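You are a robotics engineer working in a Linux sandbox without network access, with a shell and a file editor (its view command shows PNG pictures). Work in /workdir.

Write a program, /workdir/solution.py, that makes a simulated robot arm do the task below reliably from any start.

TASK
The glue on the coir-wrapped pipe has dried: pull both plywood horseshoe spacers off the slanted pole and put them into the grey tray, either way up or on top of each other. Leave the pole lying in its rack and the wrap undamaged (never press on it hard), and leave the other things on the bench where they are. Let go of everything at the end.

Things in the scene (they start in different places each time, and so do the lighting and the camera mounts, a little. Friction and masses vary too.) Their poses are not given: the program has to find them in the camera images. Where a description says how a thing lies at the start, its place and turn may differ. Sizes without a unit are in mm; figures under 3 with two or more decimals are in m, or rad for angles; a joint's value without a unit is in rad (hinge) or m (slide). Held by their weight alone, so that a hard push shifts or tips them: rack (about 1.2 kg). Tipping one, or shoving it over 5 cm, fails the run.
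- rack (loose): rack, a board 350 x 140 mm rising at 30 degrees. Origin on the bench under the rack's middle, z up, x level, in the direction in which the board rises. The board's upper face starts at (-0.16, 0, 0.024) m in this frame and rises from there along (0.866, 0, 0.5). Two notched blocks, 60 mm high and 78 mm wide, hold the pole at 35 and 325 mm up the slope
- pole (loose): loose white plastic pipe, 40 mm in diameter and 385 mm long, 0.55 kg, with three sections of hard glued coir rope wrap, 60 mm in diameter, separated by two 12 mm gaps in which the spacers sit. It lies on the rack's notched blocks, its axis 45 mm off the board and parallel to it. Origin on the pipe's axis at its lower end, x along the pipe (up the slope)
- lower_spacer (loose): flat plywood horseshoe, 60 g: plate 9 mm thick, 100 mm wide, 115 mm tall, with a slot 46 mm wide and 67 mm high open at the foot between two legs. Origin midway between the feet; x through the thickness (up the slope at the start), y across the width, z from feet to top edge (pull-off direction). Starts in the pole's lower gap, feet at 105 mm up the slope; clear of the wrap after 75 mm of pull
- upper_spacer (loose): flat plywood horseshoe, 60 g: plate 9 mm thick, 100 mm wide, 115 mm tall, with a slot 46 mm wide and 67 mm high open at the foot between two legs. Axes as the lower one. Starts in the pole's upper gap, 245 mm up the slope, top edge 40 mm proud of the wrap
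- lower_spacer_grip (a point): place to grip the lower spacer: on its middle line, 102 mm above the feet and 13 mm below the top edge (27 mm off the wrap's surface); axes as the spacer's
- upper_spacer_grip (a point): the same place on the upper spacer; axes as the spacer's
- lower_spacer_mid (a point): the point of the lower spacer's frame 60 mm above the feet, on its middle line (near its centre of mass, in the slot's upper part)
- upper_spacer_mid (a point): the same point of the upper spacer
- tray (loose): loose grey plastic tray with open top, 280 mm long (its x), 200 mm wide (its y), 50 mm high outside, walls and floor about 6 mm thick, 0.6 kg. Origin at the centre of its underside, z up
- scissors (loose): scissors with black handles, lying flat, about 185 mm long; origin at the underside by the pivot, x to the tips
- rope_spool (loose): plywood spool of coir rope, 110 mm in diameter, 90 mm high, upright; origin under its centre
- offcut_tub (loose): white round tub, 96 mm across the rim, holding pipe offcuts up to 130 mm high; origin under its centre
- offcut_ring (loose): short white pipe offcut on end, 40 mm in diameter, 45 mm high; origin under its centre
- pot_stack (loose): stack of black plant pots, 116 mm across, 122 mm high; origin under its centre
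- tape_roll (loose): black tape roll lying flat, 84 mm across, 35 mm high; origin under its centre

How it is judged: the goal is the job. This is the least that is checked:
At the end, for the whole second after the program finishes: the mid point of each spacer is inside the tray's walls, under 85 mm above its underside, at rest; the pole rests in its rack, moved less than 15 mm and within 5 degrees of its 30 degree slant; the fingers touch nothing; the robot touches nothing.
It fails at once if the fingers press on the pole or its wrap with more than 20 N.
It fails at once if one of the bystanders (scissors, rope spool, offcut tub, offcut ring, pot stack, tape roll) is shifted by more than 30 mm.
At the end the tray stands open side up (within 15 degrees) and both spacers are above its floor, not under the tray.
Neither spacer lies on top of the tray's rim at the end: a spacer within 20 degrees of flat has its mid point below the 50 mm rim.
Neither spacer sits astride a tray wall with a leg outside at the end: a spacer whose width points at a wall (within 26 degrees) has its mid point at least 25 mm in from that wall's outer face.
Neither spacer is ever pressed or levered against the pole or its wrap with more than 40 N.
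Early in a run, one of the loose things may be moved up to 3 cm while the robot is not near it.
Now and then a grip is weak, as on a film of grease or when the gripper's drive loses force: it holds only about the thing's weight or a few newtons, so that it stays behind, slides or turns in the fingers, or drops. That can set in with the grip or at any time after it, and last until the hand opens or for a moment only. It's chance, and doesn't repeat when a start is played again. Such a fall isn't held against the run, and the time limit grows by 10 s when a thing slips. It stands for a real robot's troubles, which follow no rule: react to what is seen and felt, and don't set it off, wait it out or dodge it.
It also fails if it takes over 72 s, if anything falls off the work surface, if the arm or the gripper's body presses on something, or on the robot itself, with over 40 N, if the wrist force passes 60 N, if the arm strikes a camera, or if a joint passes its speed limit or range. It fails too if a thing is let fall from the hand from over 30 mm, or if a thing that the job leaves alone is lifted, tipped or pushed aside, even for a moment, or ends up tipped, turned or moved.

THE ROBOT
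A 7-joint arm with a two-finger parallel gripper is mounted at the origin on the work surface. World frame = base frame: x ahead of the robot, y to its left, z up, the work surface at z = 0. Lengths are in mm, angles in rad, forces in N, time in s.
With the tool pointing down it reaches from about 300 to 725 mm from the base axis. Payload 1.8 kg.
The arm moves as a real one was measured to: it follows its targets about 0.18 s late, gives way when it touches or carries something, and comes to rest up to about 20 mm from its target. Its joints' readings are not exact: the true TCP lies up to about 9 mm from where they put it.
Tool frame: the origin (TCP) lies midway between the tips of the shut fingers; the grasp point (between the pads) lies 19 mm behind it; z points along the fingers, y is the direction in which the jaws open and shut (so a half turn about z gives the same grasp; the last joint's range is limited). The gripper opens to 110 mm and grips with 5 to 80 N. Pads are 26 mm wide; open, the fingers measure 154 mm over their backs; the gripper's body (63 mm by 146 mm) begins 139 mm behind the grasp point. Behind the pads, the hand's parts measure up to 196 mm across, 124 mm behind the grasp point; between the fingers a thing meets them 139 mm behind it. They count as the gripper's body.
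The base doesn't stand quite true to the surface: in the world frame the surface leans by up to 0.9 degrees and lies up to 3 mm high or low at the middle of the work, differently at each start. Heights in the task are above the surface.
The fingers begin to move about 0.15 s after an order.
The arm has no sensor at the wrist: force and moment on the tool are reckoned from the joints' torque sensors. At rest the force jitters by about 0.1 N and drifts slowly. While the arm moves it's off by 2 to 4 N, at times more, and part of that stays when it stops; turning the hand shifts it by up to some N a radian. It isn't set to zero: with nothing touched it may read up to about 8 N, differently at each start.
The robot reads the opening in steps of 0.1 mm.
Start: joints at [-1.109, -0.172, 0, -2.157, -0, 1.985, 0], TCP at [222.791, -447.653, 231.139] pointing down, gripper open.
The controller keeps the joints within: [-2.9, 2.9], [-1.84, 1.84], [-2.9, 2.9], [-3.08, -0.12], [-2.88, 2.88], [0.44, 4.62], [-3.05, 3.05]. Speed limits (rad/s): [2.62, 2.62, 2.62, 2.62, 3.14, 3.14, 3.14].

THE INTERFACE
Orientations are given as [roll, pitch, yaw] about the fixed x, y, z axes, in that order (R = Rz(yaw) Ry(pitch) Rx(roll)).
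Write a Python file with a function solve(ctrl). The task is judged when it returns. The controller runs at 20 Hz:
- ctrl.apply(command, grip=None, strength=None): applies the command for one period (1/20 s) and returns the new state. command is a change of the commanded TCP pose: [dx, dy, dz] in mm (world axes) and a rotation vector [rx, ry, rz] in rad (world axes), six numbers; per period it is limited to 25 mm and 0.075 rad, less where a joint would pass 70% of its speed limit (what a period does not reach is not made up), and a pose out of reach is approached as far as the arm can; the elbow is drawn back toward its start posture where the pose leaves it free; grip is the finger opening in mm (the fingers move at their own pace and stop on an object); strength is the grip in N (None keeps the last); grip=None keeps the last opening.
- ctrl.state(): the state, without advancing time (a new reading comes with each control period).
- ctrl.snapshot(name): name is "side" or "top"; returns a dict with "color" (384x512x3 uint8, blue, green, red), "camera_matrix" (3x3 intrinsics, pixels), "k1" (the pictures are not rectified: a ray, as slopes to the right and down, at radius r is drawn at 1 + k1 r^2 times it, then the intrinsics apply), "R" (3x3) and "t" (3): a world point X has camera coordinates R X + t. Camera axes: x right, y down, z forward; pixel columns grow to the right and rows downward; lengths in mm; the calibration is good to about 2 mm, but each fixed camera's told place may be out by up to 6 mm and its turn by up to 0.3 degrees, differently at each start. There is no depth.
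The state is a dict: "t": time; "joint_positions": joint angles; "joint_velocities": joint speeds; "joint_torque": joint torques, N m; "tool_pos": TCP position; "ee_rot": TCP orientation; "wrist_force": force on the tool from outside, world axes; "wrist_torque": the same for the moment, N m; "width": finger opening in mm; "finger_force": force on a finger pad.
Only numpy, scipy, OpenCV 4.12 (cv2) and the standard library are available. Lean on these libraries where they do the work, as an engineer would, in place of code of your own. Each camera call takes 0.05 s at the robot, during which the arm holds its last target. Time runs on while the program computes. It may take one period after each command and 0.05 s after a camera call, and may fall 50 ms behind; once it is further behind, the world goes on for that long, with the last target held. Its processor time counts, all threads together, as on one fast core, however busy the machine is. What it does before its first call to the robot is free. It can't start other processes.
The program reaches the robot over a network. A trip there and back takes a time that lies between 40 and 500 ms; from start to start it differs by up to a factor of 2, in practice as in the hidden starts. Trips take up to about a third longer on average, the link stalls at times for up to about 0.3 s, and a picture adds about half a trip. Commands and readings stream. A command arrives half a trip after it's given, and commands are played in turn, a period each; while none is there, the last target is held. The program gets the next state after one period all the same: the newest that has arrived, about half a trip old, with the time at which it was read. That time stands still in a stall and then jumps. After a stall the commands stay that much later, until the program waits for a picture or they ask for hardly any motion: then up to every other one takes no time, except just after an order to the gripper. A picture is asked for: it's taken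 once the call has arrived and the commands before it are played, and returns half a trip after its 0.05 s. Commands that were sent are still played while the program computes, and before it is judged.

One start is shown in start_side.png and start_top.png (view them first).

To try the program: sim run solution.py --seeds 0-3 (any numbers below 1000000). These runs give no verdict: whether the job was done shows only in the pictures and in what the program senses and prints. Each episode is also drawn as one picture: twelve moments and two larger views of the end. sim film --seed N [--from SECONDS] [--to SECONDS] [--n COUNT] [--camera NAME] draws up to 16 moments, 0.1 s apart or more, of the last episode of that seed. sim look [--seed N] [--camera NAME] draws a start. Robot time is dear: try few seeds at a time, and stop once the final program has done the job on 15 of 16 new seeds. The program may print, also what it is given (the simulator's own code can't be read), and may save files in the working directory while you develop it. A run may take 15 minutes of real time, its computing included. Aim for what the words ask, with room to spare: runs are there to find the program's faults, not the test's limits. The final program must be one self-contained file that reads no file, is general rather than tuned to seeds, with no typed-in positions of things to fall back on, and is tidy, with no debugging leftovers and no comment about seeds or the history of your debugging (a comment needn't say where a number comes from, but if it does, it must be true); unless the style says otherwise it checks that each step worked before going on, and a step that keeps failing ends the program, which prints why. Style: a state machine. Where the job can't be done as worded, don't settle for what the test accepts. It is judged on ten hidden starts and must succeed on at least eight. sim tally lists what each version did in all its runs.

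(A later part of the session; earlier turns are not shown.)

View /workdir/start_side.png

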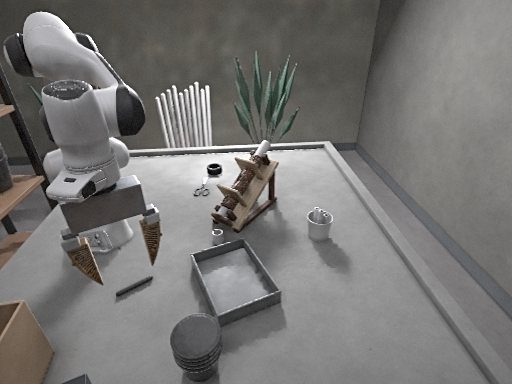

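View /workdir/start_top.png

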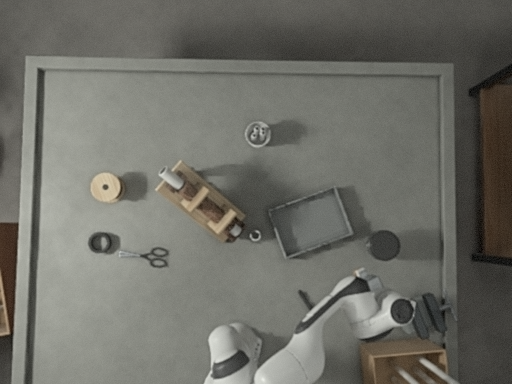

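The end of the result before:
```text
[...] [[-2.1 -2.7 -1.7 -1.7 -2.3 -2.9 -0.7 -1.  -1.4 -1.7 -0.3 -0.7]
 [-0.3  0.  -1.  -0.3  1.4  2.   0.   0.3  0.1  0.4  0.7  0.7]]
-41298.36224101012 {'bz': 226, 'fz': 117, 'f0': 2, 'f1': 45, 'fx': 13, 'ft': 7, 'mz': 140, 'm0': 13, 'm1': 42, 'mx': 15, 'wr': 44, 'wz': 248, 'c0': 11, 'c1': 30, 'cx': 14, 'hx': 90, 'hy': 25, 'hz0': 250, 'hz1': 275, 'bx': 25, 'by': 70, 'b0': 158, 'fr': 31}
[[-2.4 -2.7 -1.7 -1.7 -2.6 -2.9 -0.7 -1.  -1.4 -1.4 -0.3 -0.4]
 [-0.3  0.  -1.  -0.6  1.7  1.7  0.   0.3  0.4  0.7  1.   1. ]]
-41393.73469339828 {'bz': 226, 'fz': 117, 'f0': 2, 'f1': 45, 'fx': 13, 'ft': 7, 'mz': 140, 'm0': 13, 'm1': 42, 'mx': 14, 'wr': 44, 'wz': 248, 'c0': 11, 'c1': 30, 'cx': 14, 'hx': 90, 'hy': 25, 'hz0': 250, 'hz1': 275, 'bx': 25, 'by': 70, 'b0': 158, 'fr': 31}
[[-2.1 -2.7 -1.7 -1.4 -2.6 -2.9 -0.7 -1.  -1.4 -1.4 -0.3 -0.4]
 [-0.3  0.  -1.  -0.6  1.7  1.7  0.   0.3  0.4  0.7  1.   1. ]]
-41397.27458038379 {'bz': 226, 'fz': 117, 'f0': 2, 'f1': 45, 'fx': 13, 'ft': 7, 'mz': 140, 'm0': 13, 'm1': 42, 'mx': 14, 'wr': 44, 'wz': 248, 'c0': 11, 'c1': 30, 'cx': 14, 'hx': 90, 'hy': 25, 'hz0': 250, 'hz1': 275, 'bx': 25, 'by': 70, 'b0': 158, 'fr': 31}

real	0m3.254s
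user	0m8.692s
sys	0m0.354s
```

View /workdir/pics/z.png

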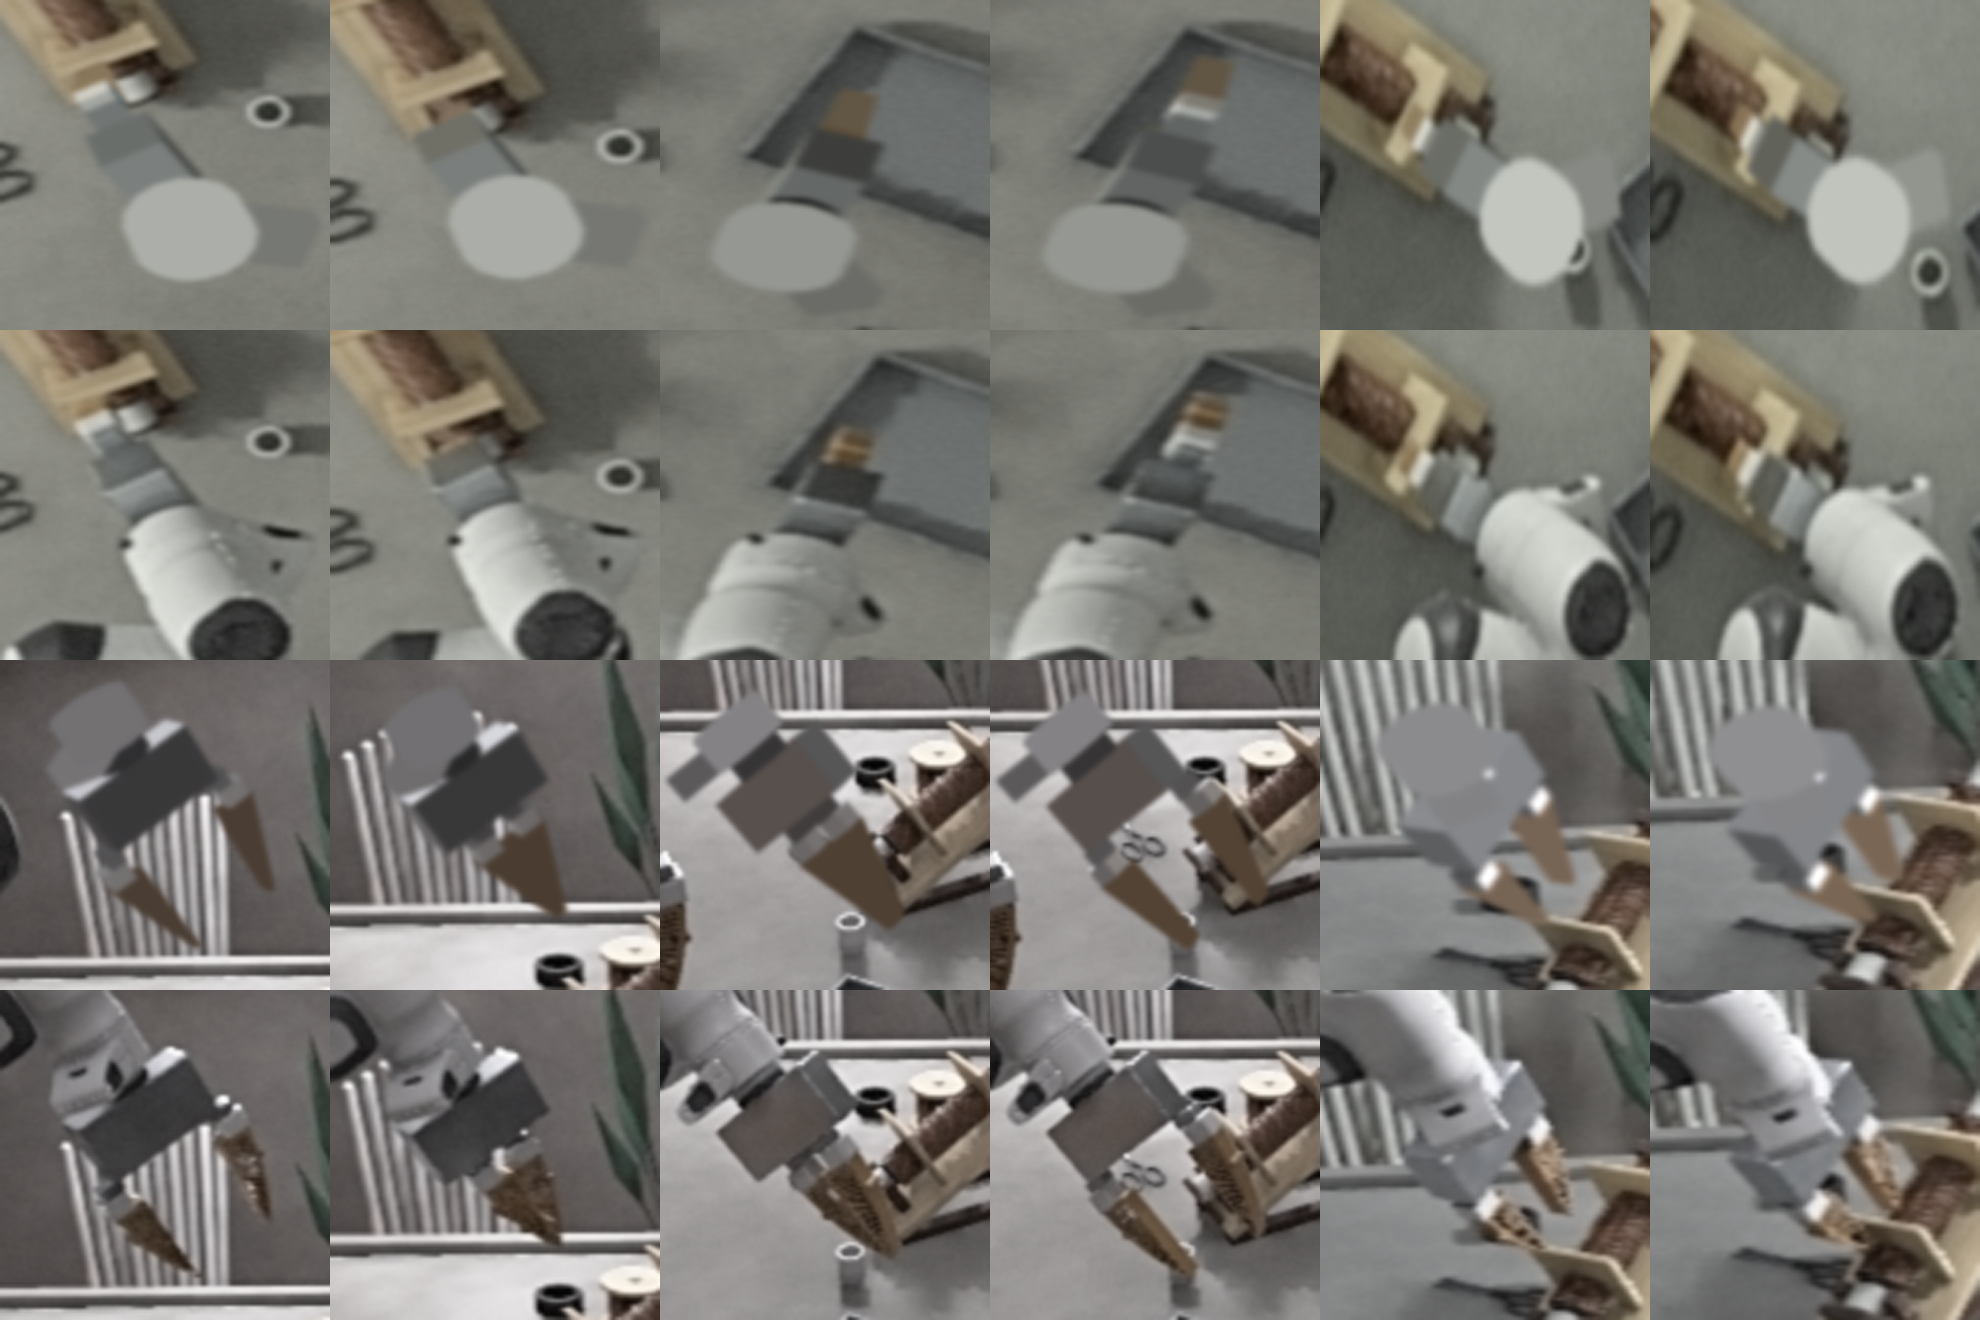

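```bash
cd /workdir; cat > solution.py <<'E'
"""Pull both horseshoe spacers off the slanted pole and lay them in the tray.

The rack, the tray and the robot's own hand are located by drawing simple models of them
over the two camera pictures. Seeing the hand ties both cameras to the arm's readings.
Contacts are made slowly and are felt. Lengths are in mm, angles in rad, forces in N.
"""
import itertools
from collections import Counter, deque
from functools import partial

import cv2
import numpy as np
from scipy.ndimage import uniform_filter1d
from scipy.optimize import approx_fprime, least_squares
from scipy.spatial.distance import cdist
from scipy.spatial.transform import Rotation

DT = 0.05
UP = np.array([0.0, 0.0, 1.0])

SLANT = np.radians(30)
GAPS = (105, 245)           # places of the spacers up the slope
WRAP_TOP = 75               # this and the next three are heights off the rack's board
GRIP_HEIGHT = 91
HOVER_HEIGHT = 170
PULLED_HEIGHT = 193
TRAY_FLOOR = 6
TRAY_RIM = 50
TRAVEL_Z = 285              # a held spacer clears the things on the bench
LAY_TILT = np.radians(30)

OPENING = 64
LIGHT_GRIP = 5
FIRM_GRIP = 40
EMPTY_WIDTH = 3.5
MAX_TRIES = 4


class Failure(Exception):
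    """The job cannot go on."""


# ---------------------------------------------------------------- geometry

def frame(rotation, position):
    T = np.eye(4)
    T[:3, :3], T[:3, 3] = rotation.as_matrix(), position
    return T


def on_bench(x, y, yaw):
    return frame(Rotation.from_euler("z", yaw), (x, y, 0))


def yaw_of(T):
    return np.arctan2(T[1, 0], T[0, 0])


def placed(T, points):
    return np.asarray(points, float) @ T[:3, :3].T + T[:3, 3]


def local(T, points):
    return (np.asarray(points, float) - T[:3, 3]) @ T[:3, :3]


def box(x, y, z):
    return np.array(list(itertools.product(x, y, z)), float)


def cylinder(x, radius, z=0):
    angle = np.linspace(0, 2 * np.pi, 16, endpoint=False)
    return np.array([(end, radius * np.cos(a), z + radius * np.sin(a)) for end in x for a in angle])


def faces(name, eye, *spans):
    """The faces of a box that look towards the eye, each named after its axis."""
    return [(f"{name}{axis}", box(*spans[:axis], [np.clip(eye[axis], *span)], *spans[axis + 1:]))
            for axis, span in enumerate(spans) if not span[0] <= eye[axis] <= span[1]]


# A shape maps the eye's place in its own frame to convex parts, listed from far to near.
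# Parts of the same name have the same colour.

SLOPE = frame(Rotation.from_euler("y", -SLANT), (-160, 0, 24))


def rack_shape(eye, seated=(0, 1)):
    stand = [("stand", box(x, y, z)) for y in ((-65, -45), (45, 65))
             for x, z in (((-157, 146), (0, 12)), ((104, 124), (0, 165)))]
    eye = local(SLOPE, eye)
    slices = {
        5: [("block", box((0, 10), (-40, 40), (0, 58)))],
        35: [("block", box((28, 42), (-39, 39), (0, 60))), ("pipe", cylinder((10, 47), 20, 45))],
        75: [("wrap", cylinder((47, 100.5), 29, 45))],
        175: [("wrap", cylinder((109.5, 240.5), 29, 45))],
        280: [("wrap", cylinder((249.5, 311), 29, 45))],
        325: [("block", box((318, 332), (-39, 39), (0, 60))), ("pipe", cylinder((311, 395), 20, 45))],
    }
    for k, gap in enumerate(GAPS):
        span = (gap - 4.5, gap + 4.5)
        slices[gap] = (faces("spacer", eye, span, (-50, 50), (0, 115)) if k in seated
                       else [("wrap", cylinder(span, 20, 45))])
    parts = faces("board", eye, (0, 350), (-70, 70), (-14, 0))
    for place in sorted(slices, key=lambda s: -abs(s - eye[0])):
        parts += slices[place]
    return stand + [(name, placed(SLOPE, points)) for name, points in parts]


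def tray_shape(eye):
    inner, outer = ((-134, 134), (-94, 94)), ((-140, 140), (-100, 100))
    walls, rims = [], []
    for axis, end in itertools.product((0, 1), (0, 1)):
        wall, rim = list(inner), list(outer)
        wall[axis], rim[axis] = [inner[axis][end]], (inner[axis][end], outer[axis][end])
        if (eye[axis] - inner[axis][end]) * inner[axis][end] < 0:
            walls.append((f"inside{axis}{end}", box(*wall, (TRAY_FLOOR, TRAY_RIM))))
        rims.append(("rim", box(*rim, [TRAY_RIM])))
    outside = faces("outside", (eye[0], eye[1], 0), *outer, (0, TRAY_RIM))
    return [("floor", box(*inner, [TRAY_FLOOR]))] + walls + outside + rims


def hand_shape(eye, width):
    parts = []
    for side in sorted((-1, 1), key=lambda s: s * eye[1]):
        tip, root, mount, slide = np.sort(side * (width / 2 + np.array([(0, 6), (2, 44), (13, 42), (11, 30)])))
        parts.append(("finger", np.vstack([box((-13, 13), tip, [0]), box((-13, 13), root, [-117])])))
        parts += faces("mount", eye, (-14, 14), mount, (-140, -117))
        parts.append(("slide", box((-14, 14), slide, (-158, -140))))
    return parts + faces("body", eye, (-25, 25), (-70, 70), (-226, -158)) + [
        ("flange", cylinder((-226, -248), 31)[:, ::-1]),
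        ("handle", placed(on_bench(0, 0, np.pi / 4), box((30, 90), (-25, 25), (-275, -250)))),
        ("wrist", cylinder((-248, -290), 44)[:, ::-1])]


# ---------------------------------------------------------------- the arm

# Modified Denavit-Hartenberg parameters (a, d, alpha) of the links.
LINKS = [(0, 333, 0), (0, 0, -np.pi / 2), (0, 316, np.pi / 2), (82.5, 0, np.pi / 2),
         (-82.5, 384, -np.pi / 2), (0, 0, np.pi / 2), (88, 0, np.pi / 2)]
TOOL_LENGTH = 348.3
JOINT_RANGE = np.array([(-2.9, 2.9), (-1.84, 1.84), (-2.9, 2.9), (-3.08, -0.12),
                        (-2.88, 2.88), (0.44, 4.62), (-3.05, 3.05)])
TOOL_DOWN = Rotation.from_euler("YZ", (np.pi, -np.pi / 2))


def link_frames(joints):
    """The frames of the seven joints and of the tool."""
    frames = [np.eye(4)]
    for (a, d, alpha), q in zip(LINKS, joints):
        c, s, ca, sa = np.cos(q), np.sin(q), np.cos(alpha), np.sin(alpha)
        frames.append(frames[-1] @ [[c, -s, 0, a], [s * ca, c * ca, -sa, -sa * d],
                                    [s * sa, c * sa, ca, ca * d], [0, 0, 0, 1]])
    frames.append(frames[-1].copy())
    frames[-1][:3, 3] += TOOL_LENGTH * frames[-1][:3, 2]
    return np.array(frames[1:])


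def tool_pose(position, heading, tilt=0.0, roll=0.0):
    """A pose: the jaws open along the heading, and the tilt swings the fingertips towards it."""
    return np.array([*position, heading, tilt, roll], float)


def attitude(pose):
    return Rotation.from_euler("ZYX", (pose[3], -pose[4], pose[5])) * TOOL_DOWN


def shifted(pose, offset):
    return pose + np.append(offset, (0, 0, 0))


class Arm:
    """Steers along a reference pose; a slowly learnt bias makes up for friction and sag."""

    LAG = 8     # periods from a command to the reading of its effect

    def __init__(self, ctrl):
        self.ctrl = ctrl
        self.state = ctrl.state()
        self.rest_joints = np.array(self.state["joint_positions"])
        heading = (self.rotation * TOOL_DOWN.inv()).as_euler("ZYX")[0]
        self.ref = tool_pose(self.position, heading)
        self.past = deque([self.ref] * (self.LAG + 4), self.LAG + 4)
        self.bias = np.zeros(6)
        self.sent = self.position, self.rotation

    @property
    def position(self):
        return np.array(self.state["tool_pos"])

    @property
    def rotation(self):
        return Rotation.from_euler("xyz", self.state["ee_rot"])

    @property
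    def force(self):
        return np.array(self.state["wrist_force"])

    @property
    def empty(self):
        return self.state["width"] < EMPTY_WIDTH

    def step(self, gain=0.0, grip=None, strength=None):
        """One period. While the reference moves, only errors across its path are learnt."""
        self.past.append(self.ref)
        due = self.past[-self.LAG]
        error, travel = due[:3] - self.position, (self.ref - self.past[0])[:3]
        if np.linalg.norm(travel) > 0.5:
            error -= travel * (error @ travel) / (travel @ travel)
        self.bias += gain * DT * np.append(error, (attitude(due) * self.rotation.inv()).as_rotvec())
        limit = np.array([25, 25, 25, 0.05, 0.05, 0.05])
        self.bias = np.clip(self.bias, -limit, limit)
        position = self.ref[:3] + self.bias[:3]
        rotation = Rotation.from_rotvec(self.bias[3:]) * attitude(self.ref)
        command = np.append(position - self.sent[0], (rotation * self.sent[1].inv()).as_rotvec())
        self.sent = position, rotation
        self.state = self.ctrl.apply(command, grip, strength)

    def wait(self, seconds, **orders):
        for _ in range(round(seconds / DT)):
            self.step(**orders)

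    def path(self, waypoints, speed, blend):
        """Reference poses, one a period, through the waypoints with rounded corners."""
        poses = np.vstack([self.ref, *waypoints])
        legs = np.diff(poses, axis=0)
        seconds = np.maximum(np.linalg.norm(legs[:, :3], axis=1) / speed, np.linalg.norm(legs[:, 3:], axis=1) / 0.9)
        knots = np.append(0, np.cumsum(seconds + 1e-6))
        half = round(blend / DT / 2)
        times = np.arange(-half, knots[-1] / DT + half + 1) * DT
        line = np.column_stack([np.interp(times, knots, column) for column in poses.T])
        return uniform_filter1d(line, 2 * half + 1, axis=0, mode="nearest")

    def travel(self, *waypoints, speed=300, stop=lambda: False, **orders):
        """A quick move in free space. False if it was cut short."""
        for pose in self.path(waypoints, speed, 0.5):
            self.ref = pose
            self.bias *= 0.95
            self.step(**orders)
            if stop():
                return False
        return True

    def glide(self, *waypoints, speed, stop=lambda: False, gain=1.5, **orders):
        """A slow, corrected move. False if it was cut short."""
        for pose in self.path(waypoints, speed, 0.2):
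            self.ref = pose
            self.step(gain, **orders)
            if stop():
                return False
        return True

    def rest(self):
        """Wait until the readings show the arm standing still."""
        for k in range(30):
            self.step()
            if k >= 6 and np.abs(self.state["joint_velocities"]).max() < 0.03:
                break

    def settle(self, tolerance, seconds, stop=lambda: False, **orders):
        """Correct until the error along each tool axis is within the tolerance."""
        for _ in range(round(seconds / DT)):
            self.step(1.5, **orders)
            error = attitude(self.ref).inv().apply(self.ref[:3] - self.position)
            if stop():
                return False
            if np.all(np.abs(error) < tolerance):
                break
        return True

    def adopt_position(self):
        """Make the place where the arm is the reference, without moving it."""
        offset = self.position - self.ref[:3]
        self.ref = shifted(self.ref, offset)
        self.bias[:3] -= offset
        self.past.extend([self.ref] * self.past.maxlen)

    def joint_margin(self, waypoints):
        """The least distance to a joint limit that is expected along a path."""
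        q, margin = np.array(self.state["joint_positions"]), np.inf
        weight = np.array([1, 1, 1, 300, 300, 300])
        for start, end in zip([self.ref, *waypoints], waypoints):
            for pose in np.linspace(start, end, 6)[1:]:
                for _ in range(3):
                    frames = link_frames(q)
                    tool, axes, origins = frames[7], frames[:7, :3, 2], frames[:7, :3, 3]
                    turn = Rotation.from_matrix(attitude(pose).as_matrix() @ tool[:3, :3].T).as_rotvec()
                    error = np.append(pose[:3] - tool[:3, 3], turn) * weight
                    J = np.vstack([np.cross(axes, tool[:3, 3] - origins).T, axes.T]) * weight[:, None]
                    drift = 0.1 * (self.rest_joints - q)
                    q = q + drift + J.T @ np.linalg.solve(J @ J.T + 100 * np.eye(6), error - J @ drift)
                inside = np.minimum(q - JOINT_RANGE[:, 0], JOINT_RANGE[:, 1] - q).min()
                margin = min(margin, inside - np.linalg.norm(error) / 50)
        return margin


# ---------------------------------------------------------------- vision

class View:
    """One picture in Lab colours, with its camera and the pixels that the robot leaves free."""

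    FINE = 3    # sub-pixels per pixel when drawing

    def __init__(self, shot, state, shift):
        self.K, self.k1 = np.array(shot["camera_matrix"], float), shot["k1"]
        self.K[:2, 2] += shift
        self.R, self.t = np.array(shot["R"]), np.array(shot["t"])
        self.eye = -self.R.T @ self.t
        lab = cv2.cvtColor(np.float32(shot["color"]) / 255, cv2.COLOR_BGR2Lab)
        self.image = cv2.GaussianBlur(lab, (0, 0), 0.6) * np.float32([1, 2, 2])
        links = link_frames(state["joint_positions"])
        self.tool, self.width = links[7], state["width"]
        self.free = self.outside_robot(links)

    def project(self, points):
        camera = np.asarray(points) @ self.R.T + self.t
        slope = camera[..., :2] / camera[..., 2:]
        slope = slope * (1 + self.k1 * (slope ** 2).sum(-1, keepdims=True))
        return slope * np.diag(self.K)[:2] + self.K[:2, 2]

    def on_level(self, pixel, z):
        slope = cv2.undistortPoints(np.reshape(pixel, (1, 1, 2)).astype(float), self.K, np.array([self.k1, 0, 0, 0]))
        ray = self.R.T @ np.append(slope, 1)
        return self.eye + ray * (z - self.eye[2]) / ray[2]

    def outline(self, solids, margin=0):
        """The mask of the pixels covered by convex solids."""
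        mask = np.zeros(self.image.shape[:2], np.uint8)
        for points in solids:
            cv2.fillConvexPoly(mask, cv2.convexHull(np.int32(self.project(points).round())), 1)
        return cv2.dilate(mask, np.ones((2 * margin + 1,) * 2, np.uint8)) > 0

    def outside_robot(self, links):
        ball = np.vstack([np.roll(cylinder([0], 1), k, axis=1) for k in range(3)])
        chain = [np.zeros(3), *links[:7, :3, 3], placed(self.tool, (0, 0, -270))]
        radii = (110, 100, 100, 100, 100, 100, 70, 50)
        solids = [np.vstack([a + r * ball, b + r * ball]) for a, b, r in zip(chain, chain[1:], radii)]
        solids += [placed(self.tool, p) for _, p in hand_shape(local(self.tool, self.eye), self.width)]
        return ~self.outline(solids, 3)

    def window(self, points, margin):
        pixels = self.project(points)
        low = np.maximum(pixels.min(0) - margin, 0).astype(int)
        high = np.minimum(pixels.max(0) + margin, self.image.shape[1::-1]).astype(int)
        return np.s_[low[1]:high[1], low[0]:high[0]]

    def draw(self, parts, T, window, shift=(0, 0)):
        """For each sub-pixel, the number of the part name seen there; 0 is the background."""
        rows, cols = window
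        labels = np.zeros(((rows.stop - rows.start) * self.FINE, (cols.stop - cols.start) * self.FINE), np.uint8)
        pixels = self.project(placed(T, np.vstack([p for _, p in parts]))) + shift - (cols.start, rows.start)
        pixels = np.int32(np.round(((pixels + 0.5) * self.FINE - 0.5) * 16))
        names = part_names(parts)
        for (name, _), corners in zip(parts, np.split(pixels, np.cumsum([len(p) for _, p in parts]))):
            cv2.fillConvexPoly(labels, cv2.convexHull(corners), names.index(name) + 1, shift=4)
        return labels

    def soften(self, fine):
        small = cv2.resize(fine, None, fx=1 / self.FINE, fy=1 / self.FINE, interpolation=cv2.INTER_AREA)
        return cv2.GaussianBlur(small, (0, 0), 0.9)

    def cover(self, parts, T, window, shift=(0, 0)):
        """For each pixel, the shares of the background and of each part name."""
        labels = self.draw(parts, T, window, shift)
        return np.dstack([self.soften(np.float32(labels == k)) for k in range(len(part_names(parts)) + 1)])

    def plan(self, z, cell=4.0):
        """The reachable bench seen from straight above at a height: places, colours, visibility."""
        x, y = np.meshgrid(np.arange(100, 950, cell), np.arange(-750, 750, cell))
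        places = np.dstack([x, y, np.full(x.shape, z)])
        pixels = np.float32(self.project(places))
        colours, free = (cv2.remap(np.float32(a), pixels, None, cv2.INTER_LINEAR) for a in (self.image, self.free))
        return places, colours, free > 0.99


def part_names(parts):
    return sorted({name for name, _ in parts})


def colour_fit(cover, colours):
    """The colour of each part that best explains the pixels."""
    mean = cover.T @ colours / (cover.sum(0)[:, None] + 1e-6)
    return np.linalg.solve(cover.T @ cover + 0.5 * np.eye(len(mean)), cover.T @ colours + 0.5 * mean)


class Overlay:
    """A shape drawn over a view, in the colours that the view shows under its parts."""

    def __init__(self, view, shape, T, ignore=False):
        self.view, self.parts = view, shape(local(T, view.eye))
        self.window = view.window(placed(T, np.vstack([p for _, p in self.parts])), 8)
        self.image, free = view.image[self.window], (view.free & ~np.asarray(ignore))[self.window]
        cover = view.cover(self.parts, T, self.window)
        around = np.float32((cover[..., :1] > 0.99) & free[..., None])
        blur = partial(cv2.GaussianBlur, ksize=(0, 0), sigmaX=2.5)
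        usual = np.median(self.image.reshape(-1, 3), axis=0)
        self.ground = (blur(self.image * around) + 1e-3 * usual) / (blur(around)[..., None] + 1e-3)
        colours = colour_fit(cover[free][:, 1:], (self.image - cover[..., :1] * self.ground)[free])
        self.palette = np.zeros((256, 1, 4), np.float32)
        self.palette[0, 0, 3] = 1
        self.palette[1:len(colours) + 1, 0, :3] = colours
        self.used = free & (cv2.dilate(np.uint8(cover[..., 0] < 0.5), np.ones((7, 7), np.uint8)) > 0)
        self.seen = free[cover[..., 0] < 0.5].mean()

    def error(self, T):
        labels = self.view.draw(self.parts, T, self.window)
        drawn = self.view.soften(cv2.LUT(cv2.merge([labels] * 4), self.palette))
        return (drawn[..., :3] + drawn[..., 3:] * self.ground - self.image)[self.used].ravel().astype(float)


def robust_fit(error, size, noise):
    """Minimise an image error over parameters scaled so that 1 is about half a pixel."""
    return least_squares(error, np.zeros(size), lambda x: approx_fprime(x, error, 1.0),
                         loss="soft_l1", f_scale=noise, x_scale=4, xtol=1e-2, max_nfev=5).x


def locate(views, shape, guess, anchor, noise, ignore=(False, False)):
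    """Refine a thing's (x, y, yaw) in each view, then triangulate its anchor point."""
    steps, sights = np.array([2, 2, 0.015]), []
    for view, hidden in zip(views, ignore):
        pose = np.array(guess)
        for _ in range(2):
            overlay = Overlay(view, shape, on_bench(*pose), hidden)
            if overlay.seen > 0.2:
                pose = pose + steps * robust_fit(lambda x: overlay.error(on_bench(*pose + steps * x)), 3, noise)
        sights.append((view, view.project(placed(on_bench(*pose), anchor)), max(overlay.seen, 0.05), pose[2]))

    def misfit(point):
        in_views = [(view.project(point) - pixel) * seen / 0.5 for view, pixel, seen, _ in sights]
        return np.append(in_views, (point[2] - anchor[2]) / 6)

    T = on_bench(0, 0, np.average([s[3] for s in sights], weights=(2 * sights[0][2], sights[1][2])))
    T[:3, 3] = least_squares(misfit, placed(on_bench(*guess), anchor)).x - placed(T, anchor)
    return T


def search_rack(view, known=None):
    """The rack's rough (x, y, yaw) and the quality of the match, from the top view."""
    places, colours, free = view.plan(130)
    bench = np.median(colours[free], axis=0)
    if known is None:
        warmth = np.clip((colours - bench)[..., 1:].sum(-1), 0, 25) * (free & (places[..., 0] > 200))
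        centre = places.reshape(-1, 3)[cv2.GaussianBlur(np.float32(warmth), (0, 0), 15).argmax()]
        yaws = np.radians(np.arange(-180, 180, 10))
    else:
        centre, yaws = placed(known, (0, 0, 130)), yaw_of(known) + np.radians(np.arange(-15, 16, 5))
    tints = {"board": (8, 5, 35), "spacer": (12, 5, 35), "wrap": (-15, 18, 22),
             "pipe": (25, 0, 0), "block": (-28, 10, 10), "stand": (-28, 10, 10)}
    inner, outer = (view.window(centre + box((-200, 200), (-200, 200), [0]), margin) for margin in (0, 20))
    image = np.float32((view.image - bench) * view.free[..., None])[outer]
    matches = []
    for yaw in yaws:
        T = on_bench(*centre[:2], yaw)
        parts = rack_shape(local(T, view.eye))
        palette = np.float32([(0, 0, 0)] + [tints[name.rstrip("012")] for name in part_names(parts)])
        scores = cv2.matchTemplate(image, view.soften(palette[view.draw(parts, T, inner)]), cv2.TM_CCOEFF_NORMED)
        _, score, _, corner = cv2.minMaxLoc(scores)
        shift = np.add(corner, (outer[1].start - inner[1].start, outer[0].start - inner[0].start))
        matches.append((score, *view.on_level(view.project(centre) + shift, centre[2])[:2], yaw))
    score, *pose = max(matches)
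    return pose, score


def search_tray(views, known=None):
    """The tray's rough (x, y, yaw) and the quality of the match, from the edges of its rim."""
    edges, half = 0, 45
    for view in views:
        places, colours, free = view.plan(TRAY_RIM)
        gx, gy = (cv2.Sobel(colours[..., 0], cv2.CV_32F, *order, scale=1 / 8) for order in ((1, 0), (0, 1)))
        weight = cv2.erode(np.uint8(free), np.ones((3, 3))) / (gx ** 2 + gy ** 2 + 1.5 ** 2)
        doubled_angle = np.dstack([gx ** 2 - gy ** 2, 2 * gx * gy]) * weight[..., None]
        edges = edges + cv2.GaussianBlur(np.float32(doubled_angle), (0, 0), 1.2)
    yaws = np.radians(np.arange(0, 180, 4))
    if known is not None:
        yaws = yaw_of(known) + np.radians(np.arange(-16, 17, 4))
        near = np.abs(places - known[:3, 3])[..., :2].max(-1) < 4 * half + 60
        edges, places = (a[np.ix_(near.any(1), near.any(0))] for a in (edges, places))
    matches = []
    for yaw in yaws:
        template = np.zeros((2 * half + 1, 2 * half + 1, 2), np.float32)
        corners = placed(on_bench(0, 0, yaw), [(-137, -97, 0), (137, -97, 0), (137, 97, 0), (-137, 97, 0)])
        for k in range(4):
            cells = np.int32(np.linspace(corners[k], corners[(k + 1) % 4], 40).round() / 4 + half + 0.5)
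            template[cells[:, 1], cells[:, 0]] = (-1) ** (k + 1) * np.array([np.cos(2 * yaw), np.sin(2 * yaw)]) / 160
        _, score, _, corner = cv2.minMaxLoc(cv2.matchTemplate(edges, template, cv2.TM_CCORR))
        matches.append((score, *places[corner[1] + half, corner[0] + half, :2], yaw))
    score, *pose = max(matches)
    return pose, score


def hand_shift(view, backdrop):
    """How many pixels the hand is seen away from where the arm's readings put it."""
    parts = hand_shape(local(view.tool, view.eye), view.width)
    window = view.window(placed(view.tool, box((-40, 40), (-100, 100), (0, -250))), 8)
    image, ground = view.image[window], backdrop.image[window]

    def cost(shift):
        cover = view.cover(parts, view.tool, window, shift)
        under = cover[..., 0] < 0.98
        share, rest = cover[under][:, 1:], (image - cover[..., :1] * ground)[under]
        with_hand, without = rest - share @ colour_fit(share, rest), (image - ground)[under]
        return np.log1p((with_hand ** 2).sum(1) / 36).sum() - np.log1p((without ** 2).sum(1) / 36).sum()

    shift = np.zeros(2)
    for grid in (np.arange(-6, 7, 2), (-1, 0, 1), (-0.5, 0, 0.5), (-0.25, 0, 0.25)):
        shift = min((shift + step for step in itertools.product(grid, repeat=2)), key=cost)
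    return shift


# ---------------------------------------------------------------- the job

class Job:
    """The state machine: each state is a method that returns the next state."""

    def __init__(self, ctrl):
        self.ctrl, self.arm = ctrl, Arm(ctrl)
        self.park = tool_pose((*0.75 * self.arm.ref[:2], 330), self.arm.ref[3])
        self.shifts = np.zeros((2, 2))
        self.calibrated = False
        self.views = self.first_views = self.rack = self.tray = None
        self.seated = [0, 1]
        self.setbacks = Counter()

    def run(self):
        state = self.survey
        while state:
            state = state()

    def setback(self, reason):
        self.setbacks[reason] += 1
        if self.setbacks[reason] >= MAX_TRIES:
            raise Failure(f"{reason}, {MAX_TRIES} times")
        print(f"{self.arm.state['t']:.1f} s: {reason}")

    # Perception.

    def look(self):
        shots = [self.ctrl.snapshot(name) for name in ("top", "side")]
        self.views = [View(shot, self.ctrl.state(), shift) for shot, shift in zip(shots, self.shifts)]

    def calibrate(self):
        for view, first, shift in zip(self.views, self.first_views, self.shifts):
            correction = hand_shift(view, first)
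            for target in (shift, view.K[:2, 2], first.K[:2, 2]):
                target += correction
        self.calibrated = True

    def update_rack(self):
        guess, score = search_rack(self.views[0], self.rack)
        if score > 0.35:
            shape = partial(rack_shape, seated=self.seated)
            self.rack = locate(self.views, shape, guess, placed(SLOPE, (175, 0, 60)), 5)
        return score > 0.35

    def update_tray(self):
        guess, score = search_tray(self.views, self.tray)
        if score > 0.6:
            self.tray = locate(self.views, tray_shape, guess, (0, 0, 35), 2)
        return score > 0.6

    # Poses.

    def over_gap(self, height):
        point = placed(self.rack @ SLOPE, (GAPS[self.seated[0]], 0, height))
        return tool_pose(point, yaw_of(self.rack), SLANT)

    def fly_to(self, goal, **options):
        """Rise, cross above everything, and come down to the goal."""
        start, z = self.arm.ref, max(TRAVEL_Z, goal[2])
        rise = shifted(start, UP * max(0, z - 60 - start[2]))
        above = shifted(goal, UP * (z - goal[2]))
        crossing = [shifted(p, UP * max(0, z - p[2])) for p in np.linspace(rise, above, 5)[[1, 4]]]
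        return self.arm.travel(rise, *crossing, goal, **options)

    def rack_clearance(self, pose):
        """The gap between the rack and the hand with its wrist."""
        rack = placed(self.rack @ SLOPE, box(np.arange(0, 400, 30), (-70, 0, 70), (0, 75)))
        spine = placed(frame(attitude(pose), pose[:3]), box([0], [0], np.arange(-130, -430, -40)))
        return cdist(rack, spine).min() - 80

    def plan_lay(self):
        """The pose that stands the spacer's feet on the tray's floor, leaning along the tray."""
        options = []
        feet_offset = 85 if self.seated else 62
        for half_turns, lean in itertools.product(range(-2, 3), (-1, 1)):
            heading = yaw_of(self.tray) % np.pi + half_turns * np.pi
            if abs(heading - self.arm.ref[3]) > np.pi + 0.3:
                continue
            ahead = lean * np.array([np.cos(heading), np.sin(heading), 0])
            feet = placed(self.tray, (0, 0, TRAY_FLOOR)) + feet_offset * ahead
            pose = tool_pose(feet, heading, lean * LAY_TILT)
            pose = shifted(pose, -GRIP_HEIGHT * attitude(pose).apply(UP))
            laid = shifted(pose, -55 * ahead - 45 * UP)
            margin = self.arm.joint_margin([shifted(pose, 190 * UP), pose, laid])
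            cost = (np.linalg.norm((pose - self.arm.ref)[3:]) + 20 * max(0, 0.3 - margin)
                    + 0.1 * max(0, 60 - self.rack_clearance(laid)))
            options.append((cost, margin, tuple(pose)))
        _, margin, pose = min(options)
        if margin < 0.03:
            raise Failure("the tray is out of reach")
        return np.array(pose)

    # States.

    def survey(self):
        self.look()
        self.first_views = self.views
        if self.update_rack() and self.update_tray():
            return self.hover
        self.setback("cannot find the rack and the tray")
        return self.survey

    def hover(self):
        """Go above the next spacer and measure the rack afresh from there."""
        self.fly_to(self.over_gap(HOVER_HEIGHT), grip=OPENING, strength=FIRM_GRIP)
        self.arm.rest()
        self.look()
        if not self.calibrated:
            self.calibrate()
        if self.update_rack():
            return self.straddle
        self.setback("cannot see the rack")
        return self.hover

    def straddle(self):
        """Slide the open fingers down on both sides of the spacer, short of the wrap."""
        arm = self.arm
        normal = (self.rack @ SLOPE)[:3, 2]
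        free_force = arm.force

        def touched():
            return arm.state["finger_force"] > 1 or (arm.force - free_force) @ normal > 6

        clear = (arm.glide(self.over_gap(135), speed=70, stop=touched)
                 and arm.glide(self.over_gap(GRIP_HEIGHT), speed=35, stop=touched)
                 and arm.settle((4, 1.5, 2.5), 2.0, stop=touched))
        if not clear:
            self.setback("the fingers met something on the way to the spacer")
            return self.back_off
        self.look()
        self.update_tray()
        return self.pinch

    def back_off(self):
        arm = self.arm
        arm.glide(shifted(arm.ref, -70 * attitude(arm.ref).apply(UP)), speed=70, grip=OPENING)
        return self.hover

    def pinch(self):
        """Close lightly, giving way along the pole so that the spacer is not levered; then grip."""
        arm = self.arm
        uphill = (self.rack @ SLOPE)[:3, 0]
        arm.wait(0.2, grip=30, strength=LIGHT_GRIP)
        free_force = arm.force
        for k in range(36):
            push = (arm.force - free_force) @ uphill
            arm.ref = shifted(arm.ref, uphill * 2 * DT * (push - np.clip(push, -0.6, 0.6)))
            arm.step(grip=max(0, 30 - 1.5 * k), strength=LIGHT_GRIP if k < 26 else FIRM_GRIP)
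        if arm.empty or arm.state["width"] > 14:
            self.setback("the fingers did not close on the spacer")
            return self.back_off
        arm.adopt_position()
        return self.pull

    def pull(self):
        arm = self.arm
        normal = (self.rack @ SLOPE)[:3, 2]
        free_force = arm.force

        def jammed():
            return np.linalg.norm(arm.force - free_force) > 9

        start = arm.ref
        goal = shifted(start, (PULLED_HEIGHT - GRIP_HEIGHT) * normal)
        if arm.glide(goal, speed=50, gain=1.0, stop=lambda: arm.empty or jammed()):
            self.seated.pop(0)
            return self.carry
        raise Failure("pull")

    def carry(self):
        arm = self.arm
        self.lay_pose = self.plan_lay()
        if self.fly_to(shifted(self.lay_pose, 75 * UP), speed=250, stop=lambda: arm.empty):
            return self.touch_down
        raise Failure("carry")

    def touch_down(self):
        """Lower the spacer until its feet are felt to stand."""
        arm = self.arm
        arm.rest()
        recent = deque([arm.force[2]] * 20, 20)

        def landed():
            recent.append(arm.force[2])
            return arm.empty or recent[-1] - np.median(recent) > 3.5

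        if arm.glide(shifted(self.lay_pose, 22 * UP), speed=60, stop=landed):
            arm.glide(shifted(self.lay_pose, -35 * UP), speed=22, stop=landed)
        return self.lay_down

    def lay_down(self):
        """Open slowly and lower the spacer on one finger, about its feet, until it lies flat."""
        arm = self.arm
        tilt = abs(arm.ref[4])
        ahead = np.sign(arm.ref[4]) * np.array([np.cos(arm.ref[3]), np.sin(arm.ref[3]), 0])
        height = arm.position[2] - placed(self.tray, (0, 0, TRAY_FLOOR))[2]
        length = np.clip(height / np.cos(tilt), 50, 100)
        feet = arm.position + length * attitude(arm.ref).apply(UP)
        fingertip = feet - 122 * ahead + 16 * UP
        goal = tool_pose(fingertip + OPENING / 2 * (np.cos(tilt) * ahead + np.sin(tilt) * UP), *arm.ref[3:])
        poses = arm.path([goal], 55, 0.2)
        for pose, width in zip(poses, np.linspace(10, OPENING, len(poses))):
            arm.ref = pose
            arm.step(1.0, grip=width)
        arm.glide(shifted(goal, -18 * ahead), speed=45)
        arm.glide(shifted(goal, -25 * ahead + 40 * UP), speed=120)
        return self.hover if self.seated else self.inspect

    def inspect(self):
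        self.fly_to(self.park)
        self.arm.rest()
        self.look()
        return None


def solve(ctrl):
    try:
        Job(ctrl).run()
    except Failure as reason:
        print(f"stopped: {reason}")
E
cat > dev/run.py <<'E'
import sys,pickle,time,os,json,importlib,traceback
sys.path.insert(0,'/workdir')
import numpy as np
import solution as S
importlib.reload(S)
np.set_printoptions(precision=1,suppress=True,linewidth=200)
OPT=json.load(open('/workdir/dev/opt.json'))
class C:
    def __init__(s,c): s.c=c;s.log=[];s.pics=[];s.tag='';s.job=None;s.k=0;s.drop=0;s.cnt={}
    def state(s): return s.c.state()
    def apply(s,cmd,g=None,st=None):
        s.k+=1
        for tag,nth,k in OPT.get('drop',[]):
            if s.tag==tag and s.cnt[tag]==nth and s.k==k: s.drop=1
        if s.drop:
            g=30 if s.drop<6 else 0;s.drop=(s.drop+1)%12
        r=s.c.apply(cmd,g,st)
        if s.drop: r=dict(r,width=7.0 if s.drop<8 else 0.4)
        s.log.append((s.tag,s.job.arm.ref.copy(),s.job.arm.bias.copy(),r,g));return r
    def snapshot(s,n):
        r=s.c.snapshot(n);s.pics.append((s.tag,n,r,s.c.state()));return r
def solve(ctrl):
    c=C(ctrl);j=c.job=S.Job(c);st=j.survey;out=[];ev=[]
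    try:
        while st:
            c.tag=st.__name__;c.k=0;c.cnt[c.tag]=c.cnt.get(c.tag,0)+1;n0=len(c.log);f0=j.arm.force
            if c.tag=='pinch' and OPT.get('probe'):
                a=j.arm;F=j.rack@S.SLOPE;p=a.ref
                a.glide(j.over_gap(60),speed=10,stop=lambda:a.state['finger_force']>.3 or (a.force-f0)@F[:3,2]>3);print('PROBE',S.local(F,a.position))
                a.glide(j.over_gap(110),speed=50);a.wait(.3);a.glide(p,speed=30);a.settle((4,1.5,2.5),2);a.wait(.5);f0=a.force;n0=len(c.log)
            st=st();t=c.state()['t'];x=''
            F=j.rack@S.SLOPE;L=c.log[n0:]
            if c.tag in('pinch','pull','straddle') and L:
                f=np.array([F[:3,:3].T@(l[3]['wrist_force']-f0) for l in L]);x=f" at{S.local(F,j.arm.position)} f{f.min(0)}{f.max(0)} w{j.arm.state['width']:.1f} ff{j.arm.state['finger_force']:.0f}"
            if c.tag=='touch_down': x=f" at{S.local(j.tray,j.arm.position)} ang{j.arm.ref[3:5]} q{j.arm.state['joint_positions']}"
            if c.tag in('hover','survey'): x=f" rack{j.rack[:3,3]} {np.degrees(S.yaw_of(j.rack)):.1f} tray{j.tray[:3,3]} sh{j.shifts.ravel()}"
            out.append(f"{c.tag} {t:.1f}{x}");ev.append((c.tag,t,j.rack,j.tray,j.shifts.copy(),list(j.seated)))
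    except S.Failure as e: out.append(f'FAIL {e}')
    except Exception: out.append(traceback.format_exc())
    print('\n'.join(out) if OPT.get('v',1) else ' | '.join(' '.join(o.split()[:2]) if 'Trace' not in o and 'FAIL' not in o else o for o in out))
    pickle.dump((c.log,c.pics,ev),open('/workdir/data/run_%.2f.pkl'%time.time(),'wb'))
E
cat > dev/go.sh <<'E'
#!/bin/bash
# usage: go.sh optjson seeds...
cd /workdir; echo "$1" > dev/opt.json; shift
for s in "$@"; do sim run dev/run.py --seeds $s | grep -v '^1 run'; mv data/run_*.pkl data/r$s.pkl; done
E
chmod +x dev/go.sh; dev/go.sh '{"probe":1}' 2 3 9
```

```text
seed 2: ran (61.22 s, 1.43 s of it while the program computed)
  peaks (forces smoothed over 0.04 s; joint_speed as a share of its limit): {'wrist_N': 8.08, 'joint_speed': 0.29}
  printed:
    PROBE [104.6   0.4  79.7]
    PROBE [244.2  -0.3  82.9]
    survey 1.0 rack[669.1  94.4   0.1] 29.2 tray[ 491.7 -361.5    3.3] sh[0. 0. 0. 0.]
    hover 5.9 rack[667.8  90.5   0.3] 29.4 tray[ 491.7 -361.5    3.3] sh[-1.  -1.  -0.2 -0.5]
    straddle 8.9 at[104.4   0.6  92.8] f[-3.1 -0.7 -1.2][0.1 1.4 0.8] w63.9 ff0
    pinch 17.5 at[104.9   1.7  91.4] f[-0.4  0.  -0.1][0.  0.3 0.3] w7.0 ff40
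    pull 19.8 at[110.4  -2.2 162.4] f[-2.3 -0.4 -3.6][0.6 1.8 0.1] w7.0 ff40
    carry 22.2
    touch_down 26.8 at[38.7  1.1 82.8] ang[0.8 0.5] q[-0.8  0.3  0.  -2.   0.7  2.2 -0.4]
    lay_down 29.4
    hover 34.4 rack[667.6  92.1  -1. ] 28.9 tray[ 504.9 -349.5    1.8] sh[-1.  -1.  -0.2 -0.5]
    straddle 38.1 at[243.8  -0.7  91.8] f[-0.5 -1.3 -1.7][1.6 0.4 0.8] w63.9 ff0
    pinch 44.2 at[243.6   4.   90.4] f[-0.  -0.8 -2.1][4.5 0.  1.3] w7.0 ff40
    pull 46.5 at[250.2   3.3 167. ] f[-3.8 -0.7 -0.9][-0.1  1.3  0.5] w7.0 ff40
    carry 49.3
    touch_down 53.8 at[15.2  1.5 85.3] ang[0.8 0.5] q[-0.9  0.3  0.  -2.   0.6  2.2 -0.5]
    lay_down 56.5
    inspect 59.8
seed 2 drawn, picture: /workdir/pics/film_15_2.png
seed 3: ran (62.01 s, 1.55 s of it while the program computed)
  peaks (forces smoothed over 0.04 s; joint_speed as a share of its limit): {'wrist_N': 5.35, 'joint_speed': 0.4}
  printed:
    PROBE [105.    0.2  80.9]
    PROBE [245.2   0.3  84.6]
    survey 1.0 rack[582.5  84.9  -4.8] 46.6 tray[ 422.4 -368.1    2.3] sh[0. 0. 0. 0.]
    hover 5.7 rack[584.9  89.1  -5.1] 46.6 tray[ 422.4 -368.1    2.3] sh[ 1.2  1.  -0.2  0.5]
    straddle 8.9 at[105.2   0.6  92.9] f[ 0.2 -2.3 -0.5][2.6 0.  1.3] w63.9 ff0
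    pinch 17.1 at[105.6   2.   91. ] f[-0.3 -0.2 -0.2][0.1 0.  0.6] w7.0 ff40
    pull 19.4 at[109.8  -2.2 172. ] f[-0.6 -2.8 -2.5][1.  1.4 0.6] w7.0 ff40
    carry 21.7
    touch_down 26.3 at[39.2 -0.9 76.9] ang[1.2 0.5] q[-0.9  0.4  0.1 -1.8  0.5  1.9 -0.8]
    lay_down 29.0
    hover 33.8 rack[584.7  89.8  -6.5] 46.2 tray[ 443.7 -369.5    0.4] sh[ 1.2  1.  -0.2  0.5]
    straddle 37.4 at[243.6  -1.   91.8] f[-0.5 -1.3 -0.8][0.8 0.6 1.6] w63.9 ff0
    pinch 45.0 at[245.3   1.8  91.7] f[-0.2 -0.1 -0.2][0.4 0.2 0.3] w7.0 ff40
    pull 47.3 at[247.1   1.4 172.6] f[-1.4 -2.3 -1.8][0.6 0.6 0. ] w8.4 ff10
    carry 50.1
    touch_down 54.8 at[19.1 -0.5 79.8] ang[1.2 0.5] q[-1.   0.5  0.1 -1.8  0.4  1.9 -0.8]
    lay_down 57.4
    inspect 60.6
seed 3 drawn, picture: /workdir/pics/film_16_3.png
seed 9: ran (64.12 s, 1.51 s of it while the program computed)
  peaks (forces smoothed over 0.04 s; joint_speed as a share of its limit): {'wrist_N': 5.95, 'joint_speed': 0.4}
  printed:
    PROBE [104.9   0.1  83.1]
    PROBE [245.2   0.2  83.5]
    survey 1.1 rack[566.9 176.4  -1.3] 52.6 tray[ 373.2 -353.4    6.6] sh[0. 0. 0. 0.]
    hover 6.1 rack[569.3 175.8  -4.5] 52.7 tray[ 373.2 -353.4    6.6] sh[-0.8 -1.2 -2.5 -0.8]
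    straddle 9.3 at[105.3   0.4  93.3] f[-2.1 -1.4 -0.5][0.4 0.2 0.8] w63.9 ff0
    pinch 17.2 at[105.6   1.7  90.8] f[-1.1 -0.1 -0.2][0.2 0.6 0.9] w7.0 ff40
    pull 19.6 at[108.9  -3.3 166.8] f[-0.2 -1.1 -4.7][2.  1.9 0.1] w7.7 ff23
    carry 22.1
    touch_down 26.9 at[39.3 -1.  77.9] ang[1.7 0.5] q[-0.9  0.4 -0.  -1.8  0.3  1.8 -1.1]
    lay_down 29.6
    hover 34.8 rack[569.2 177.1  -5.9] 52.4 tray[ 390.3 -349.7    2.9] sh[-0.8 -1.2 -2.5 -0.8]
    straddle 38.8 at[243.5  -0.9  91.5] f[-0.6 -0.2 -0.4][2.  2.6 1.3] w63.9 ff0
    pinch 46.5 at[244.6   1.3  91.4] f[-0.4 -0.1 -0.1][0.1 0.2 0.5] w7.0 ff40
    pull 48.8 at[248.   -0.  172.4] f[-0.4 -0.5 -1.4][1.5 1.1 0.1] w7.0 ff40
    carry 51.9
    touch_down 56.1 at[17.2  0.4 88.4] ang[1.7 0.5] q[-0.9  0.4 -0.  -1.7  0.3  1.7 -1.1]
    lay_down 58.8
    inspect 62.7
seed 9 drawn, picture: /workdir/pics/film_17_9.png
```

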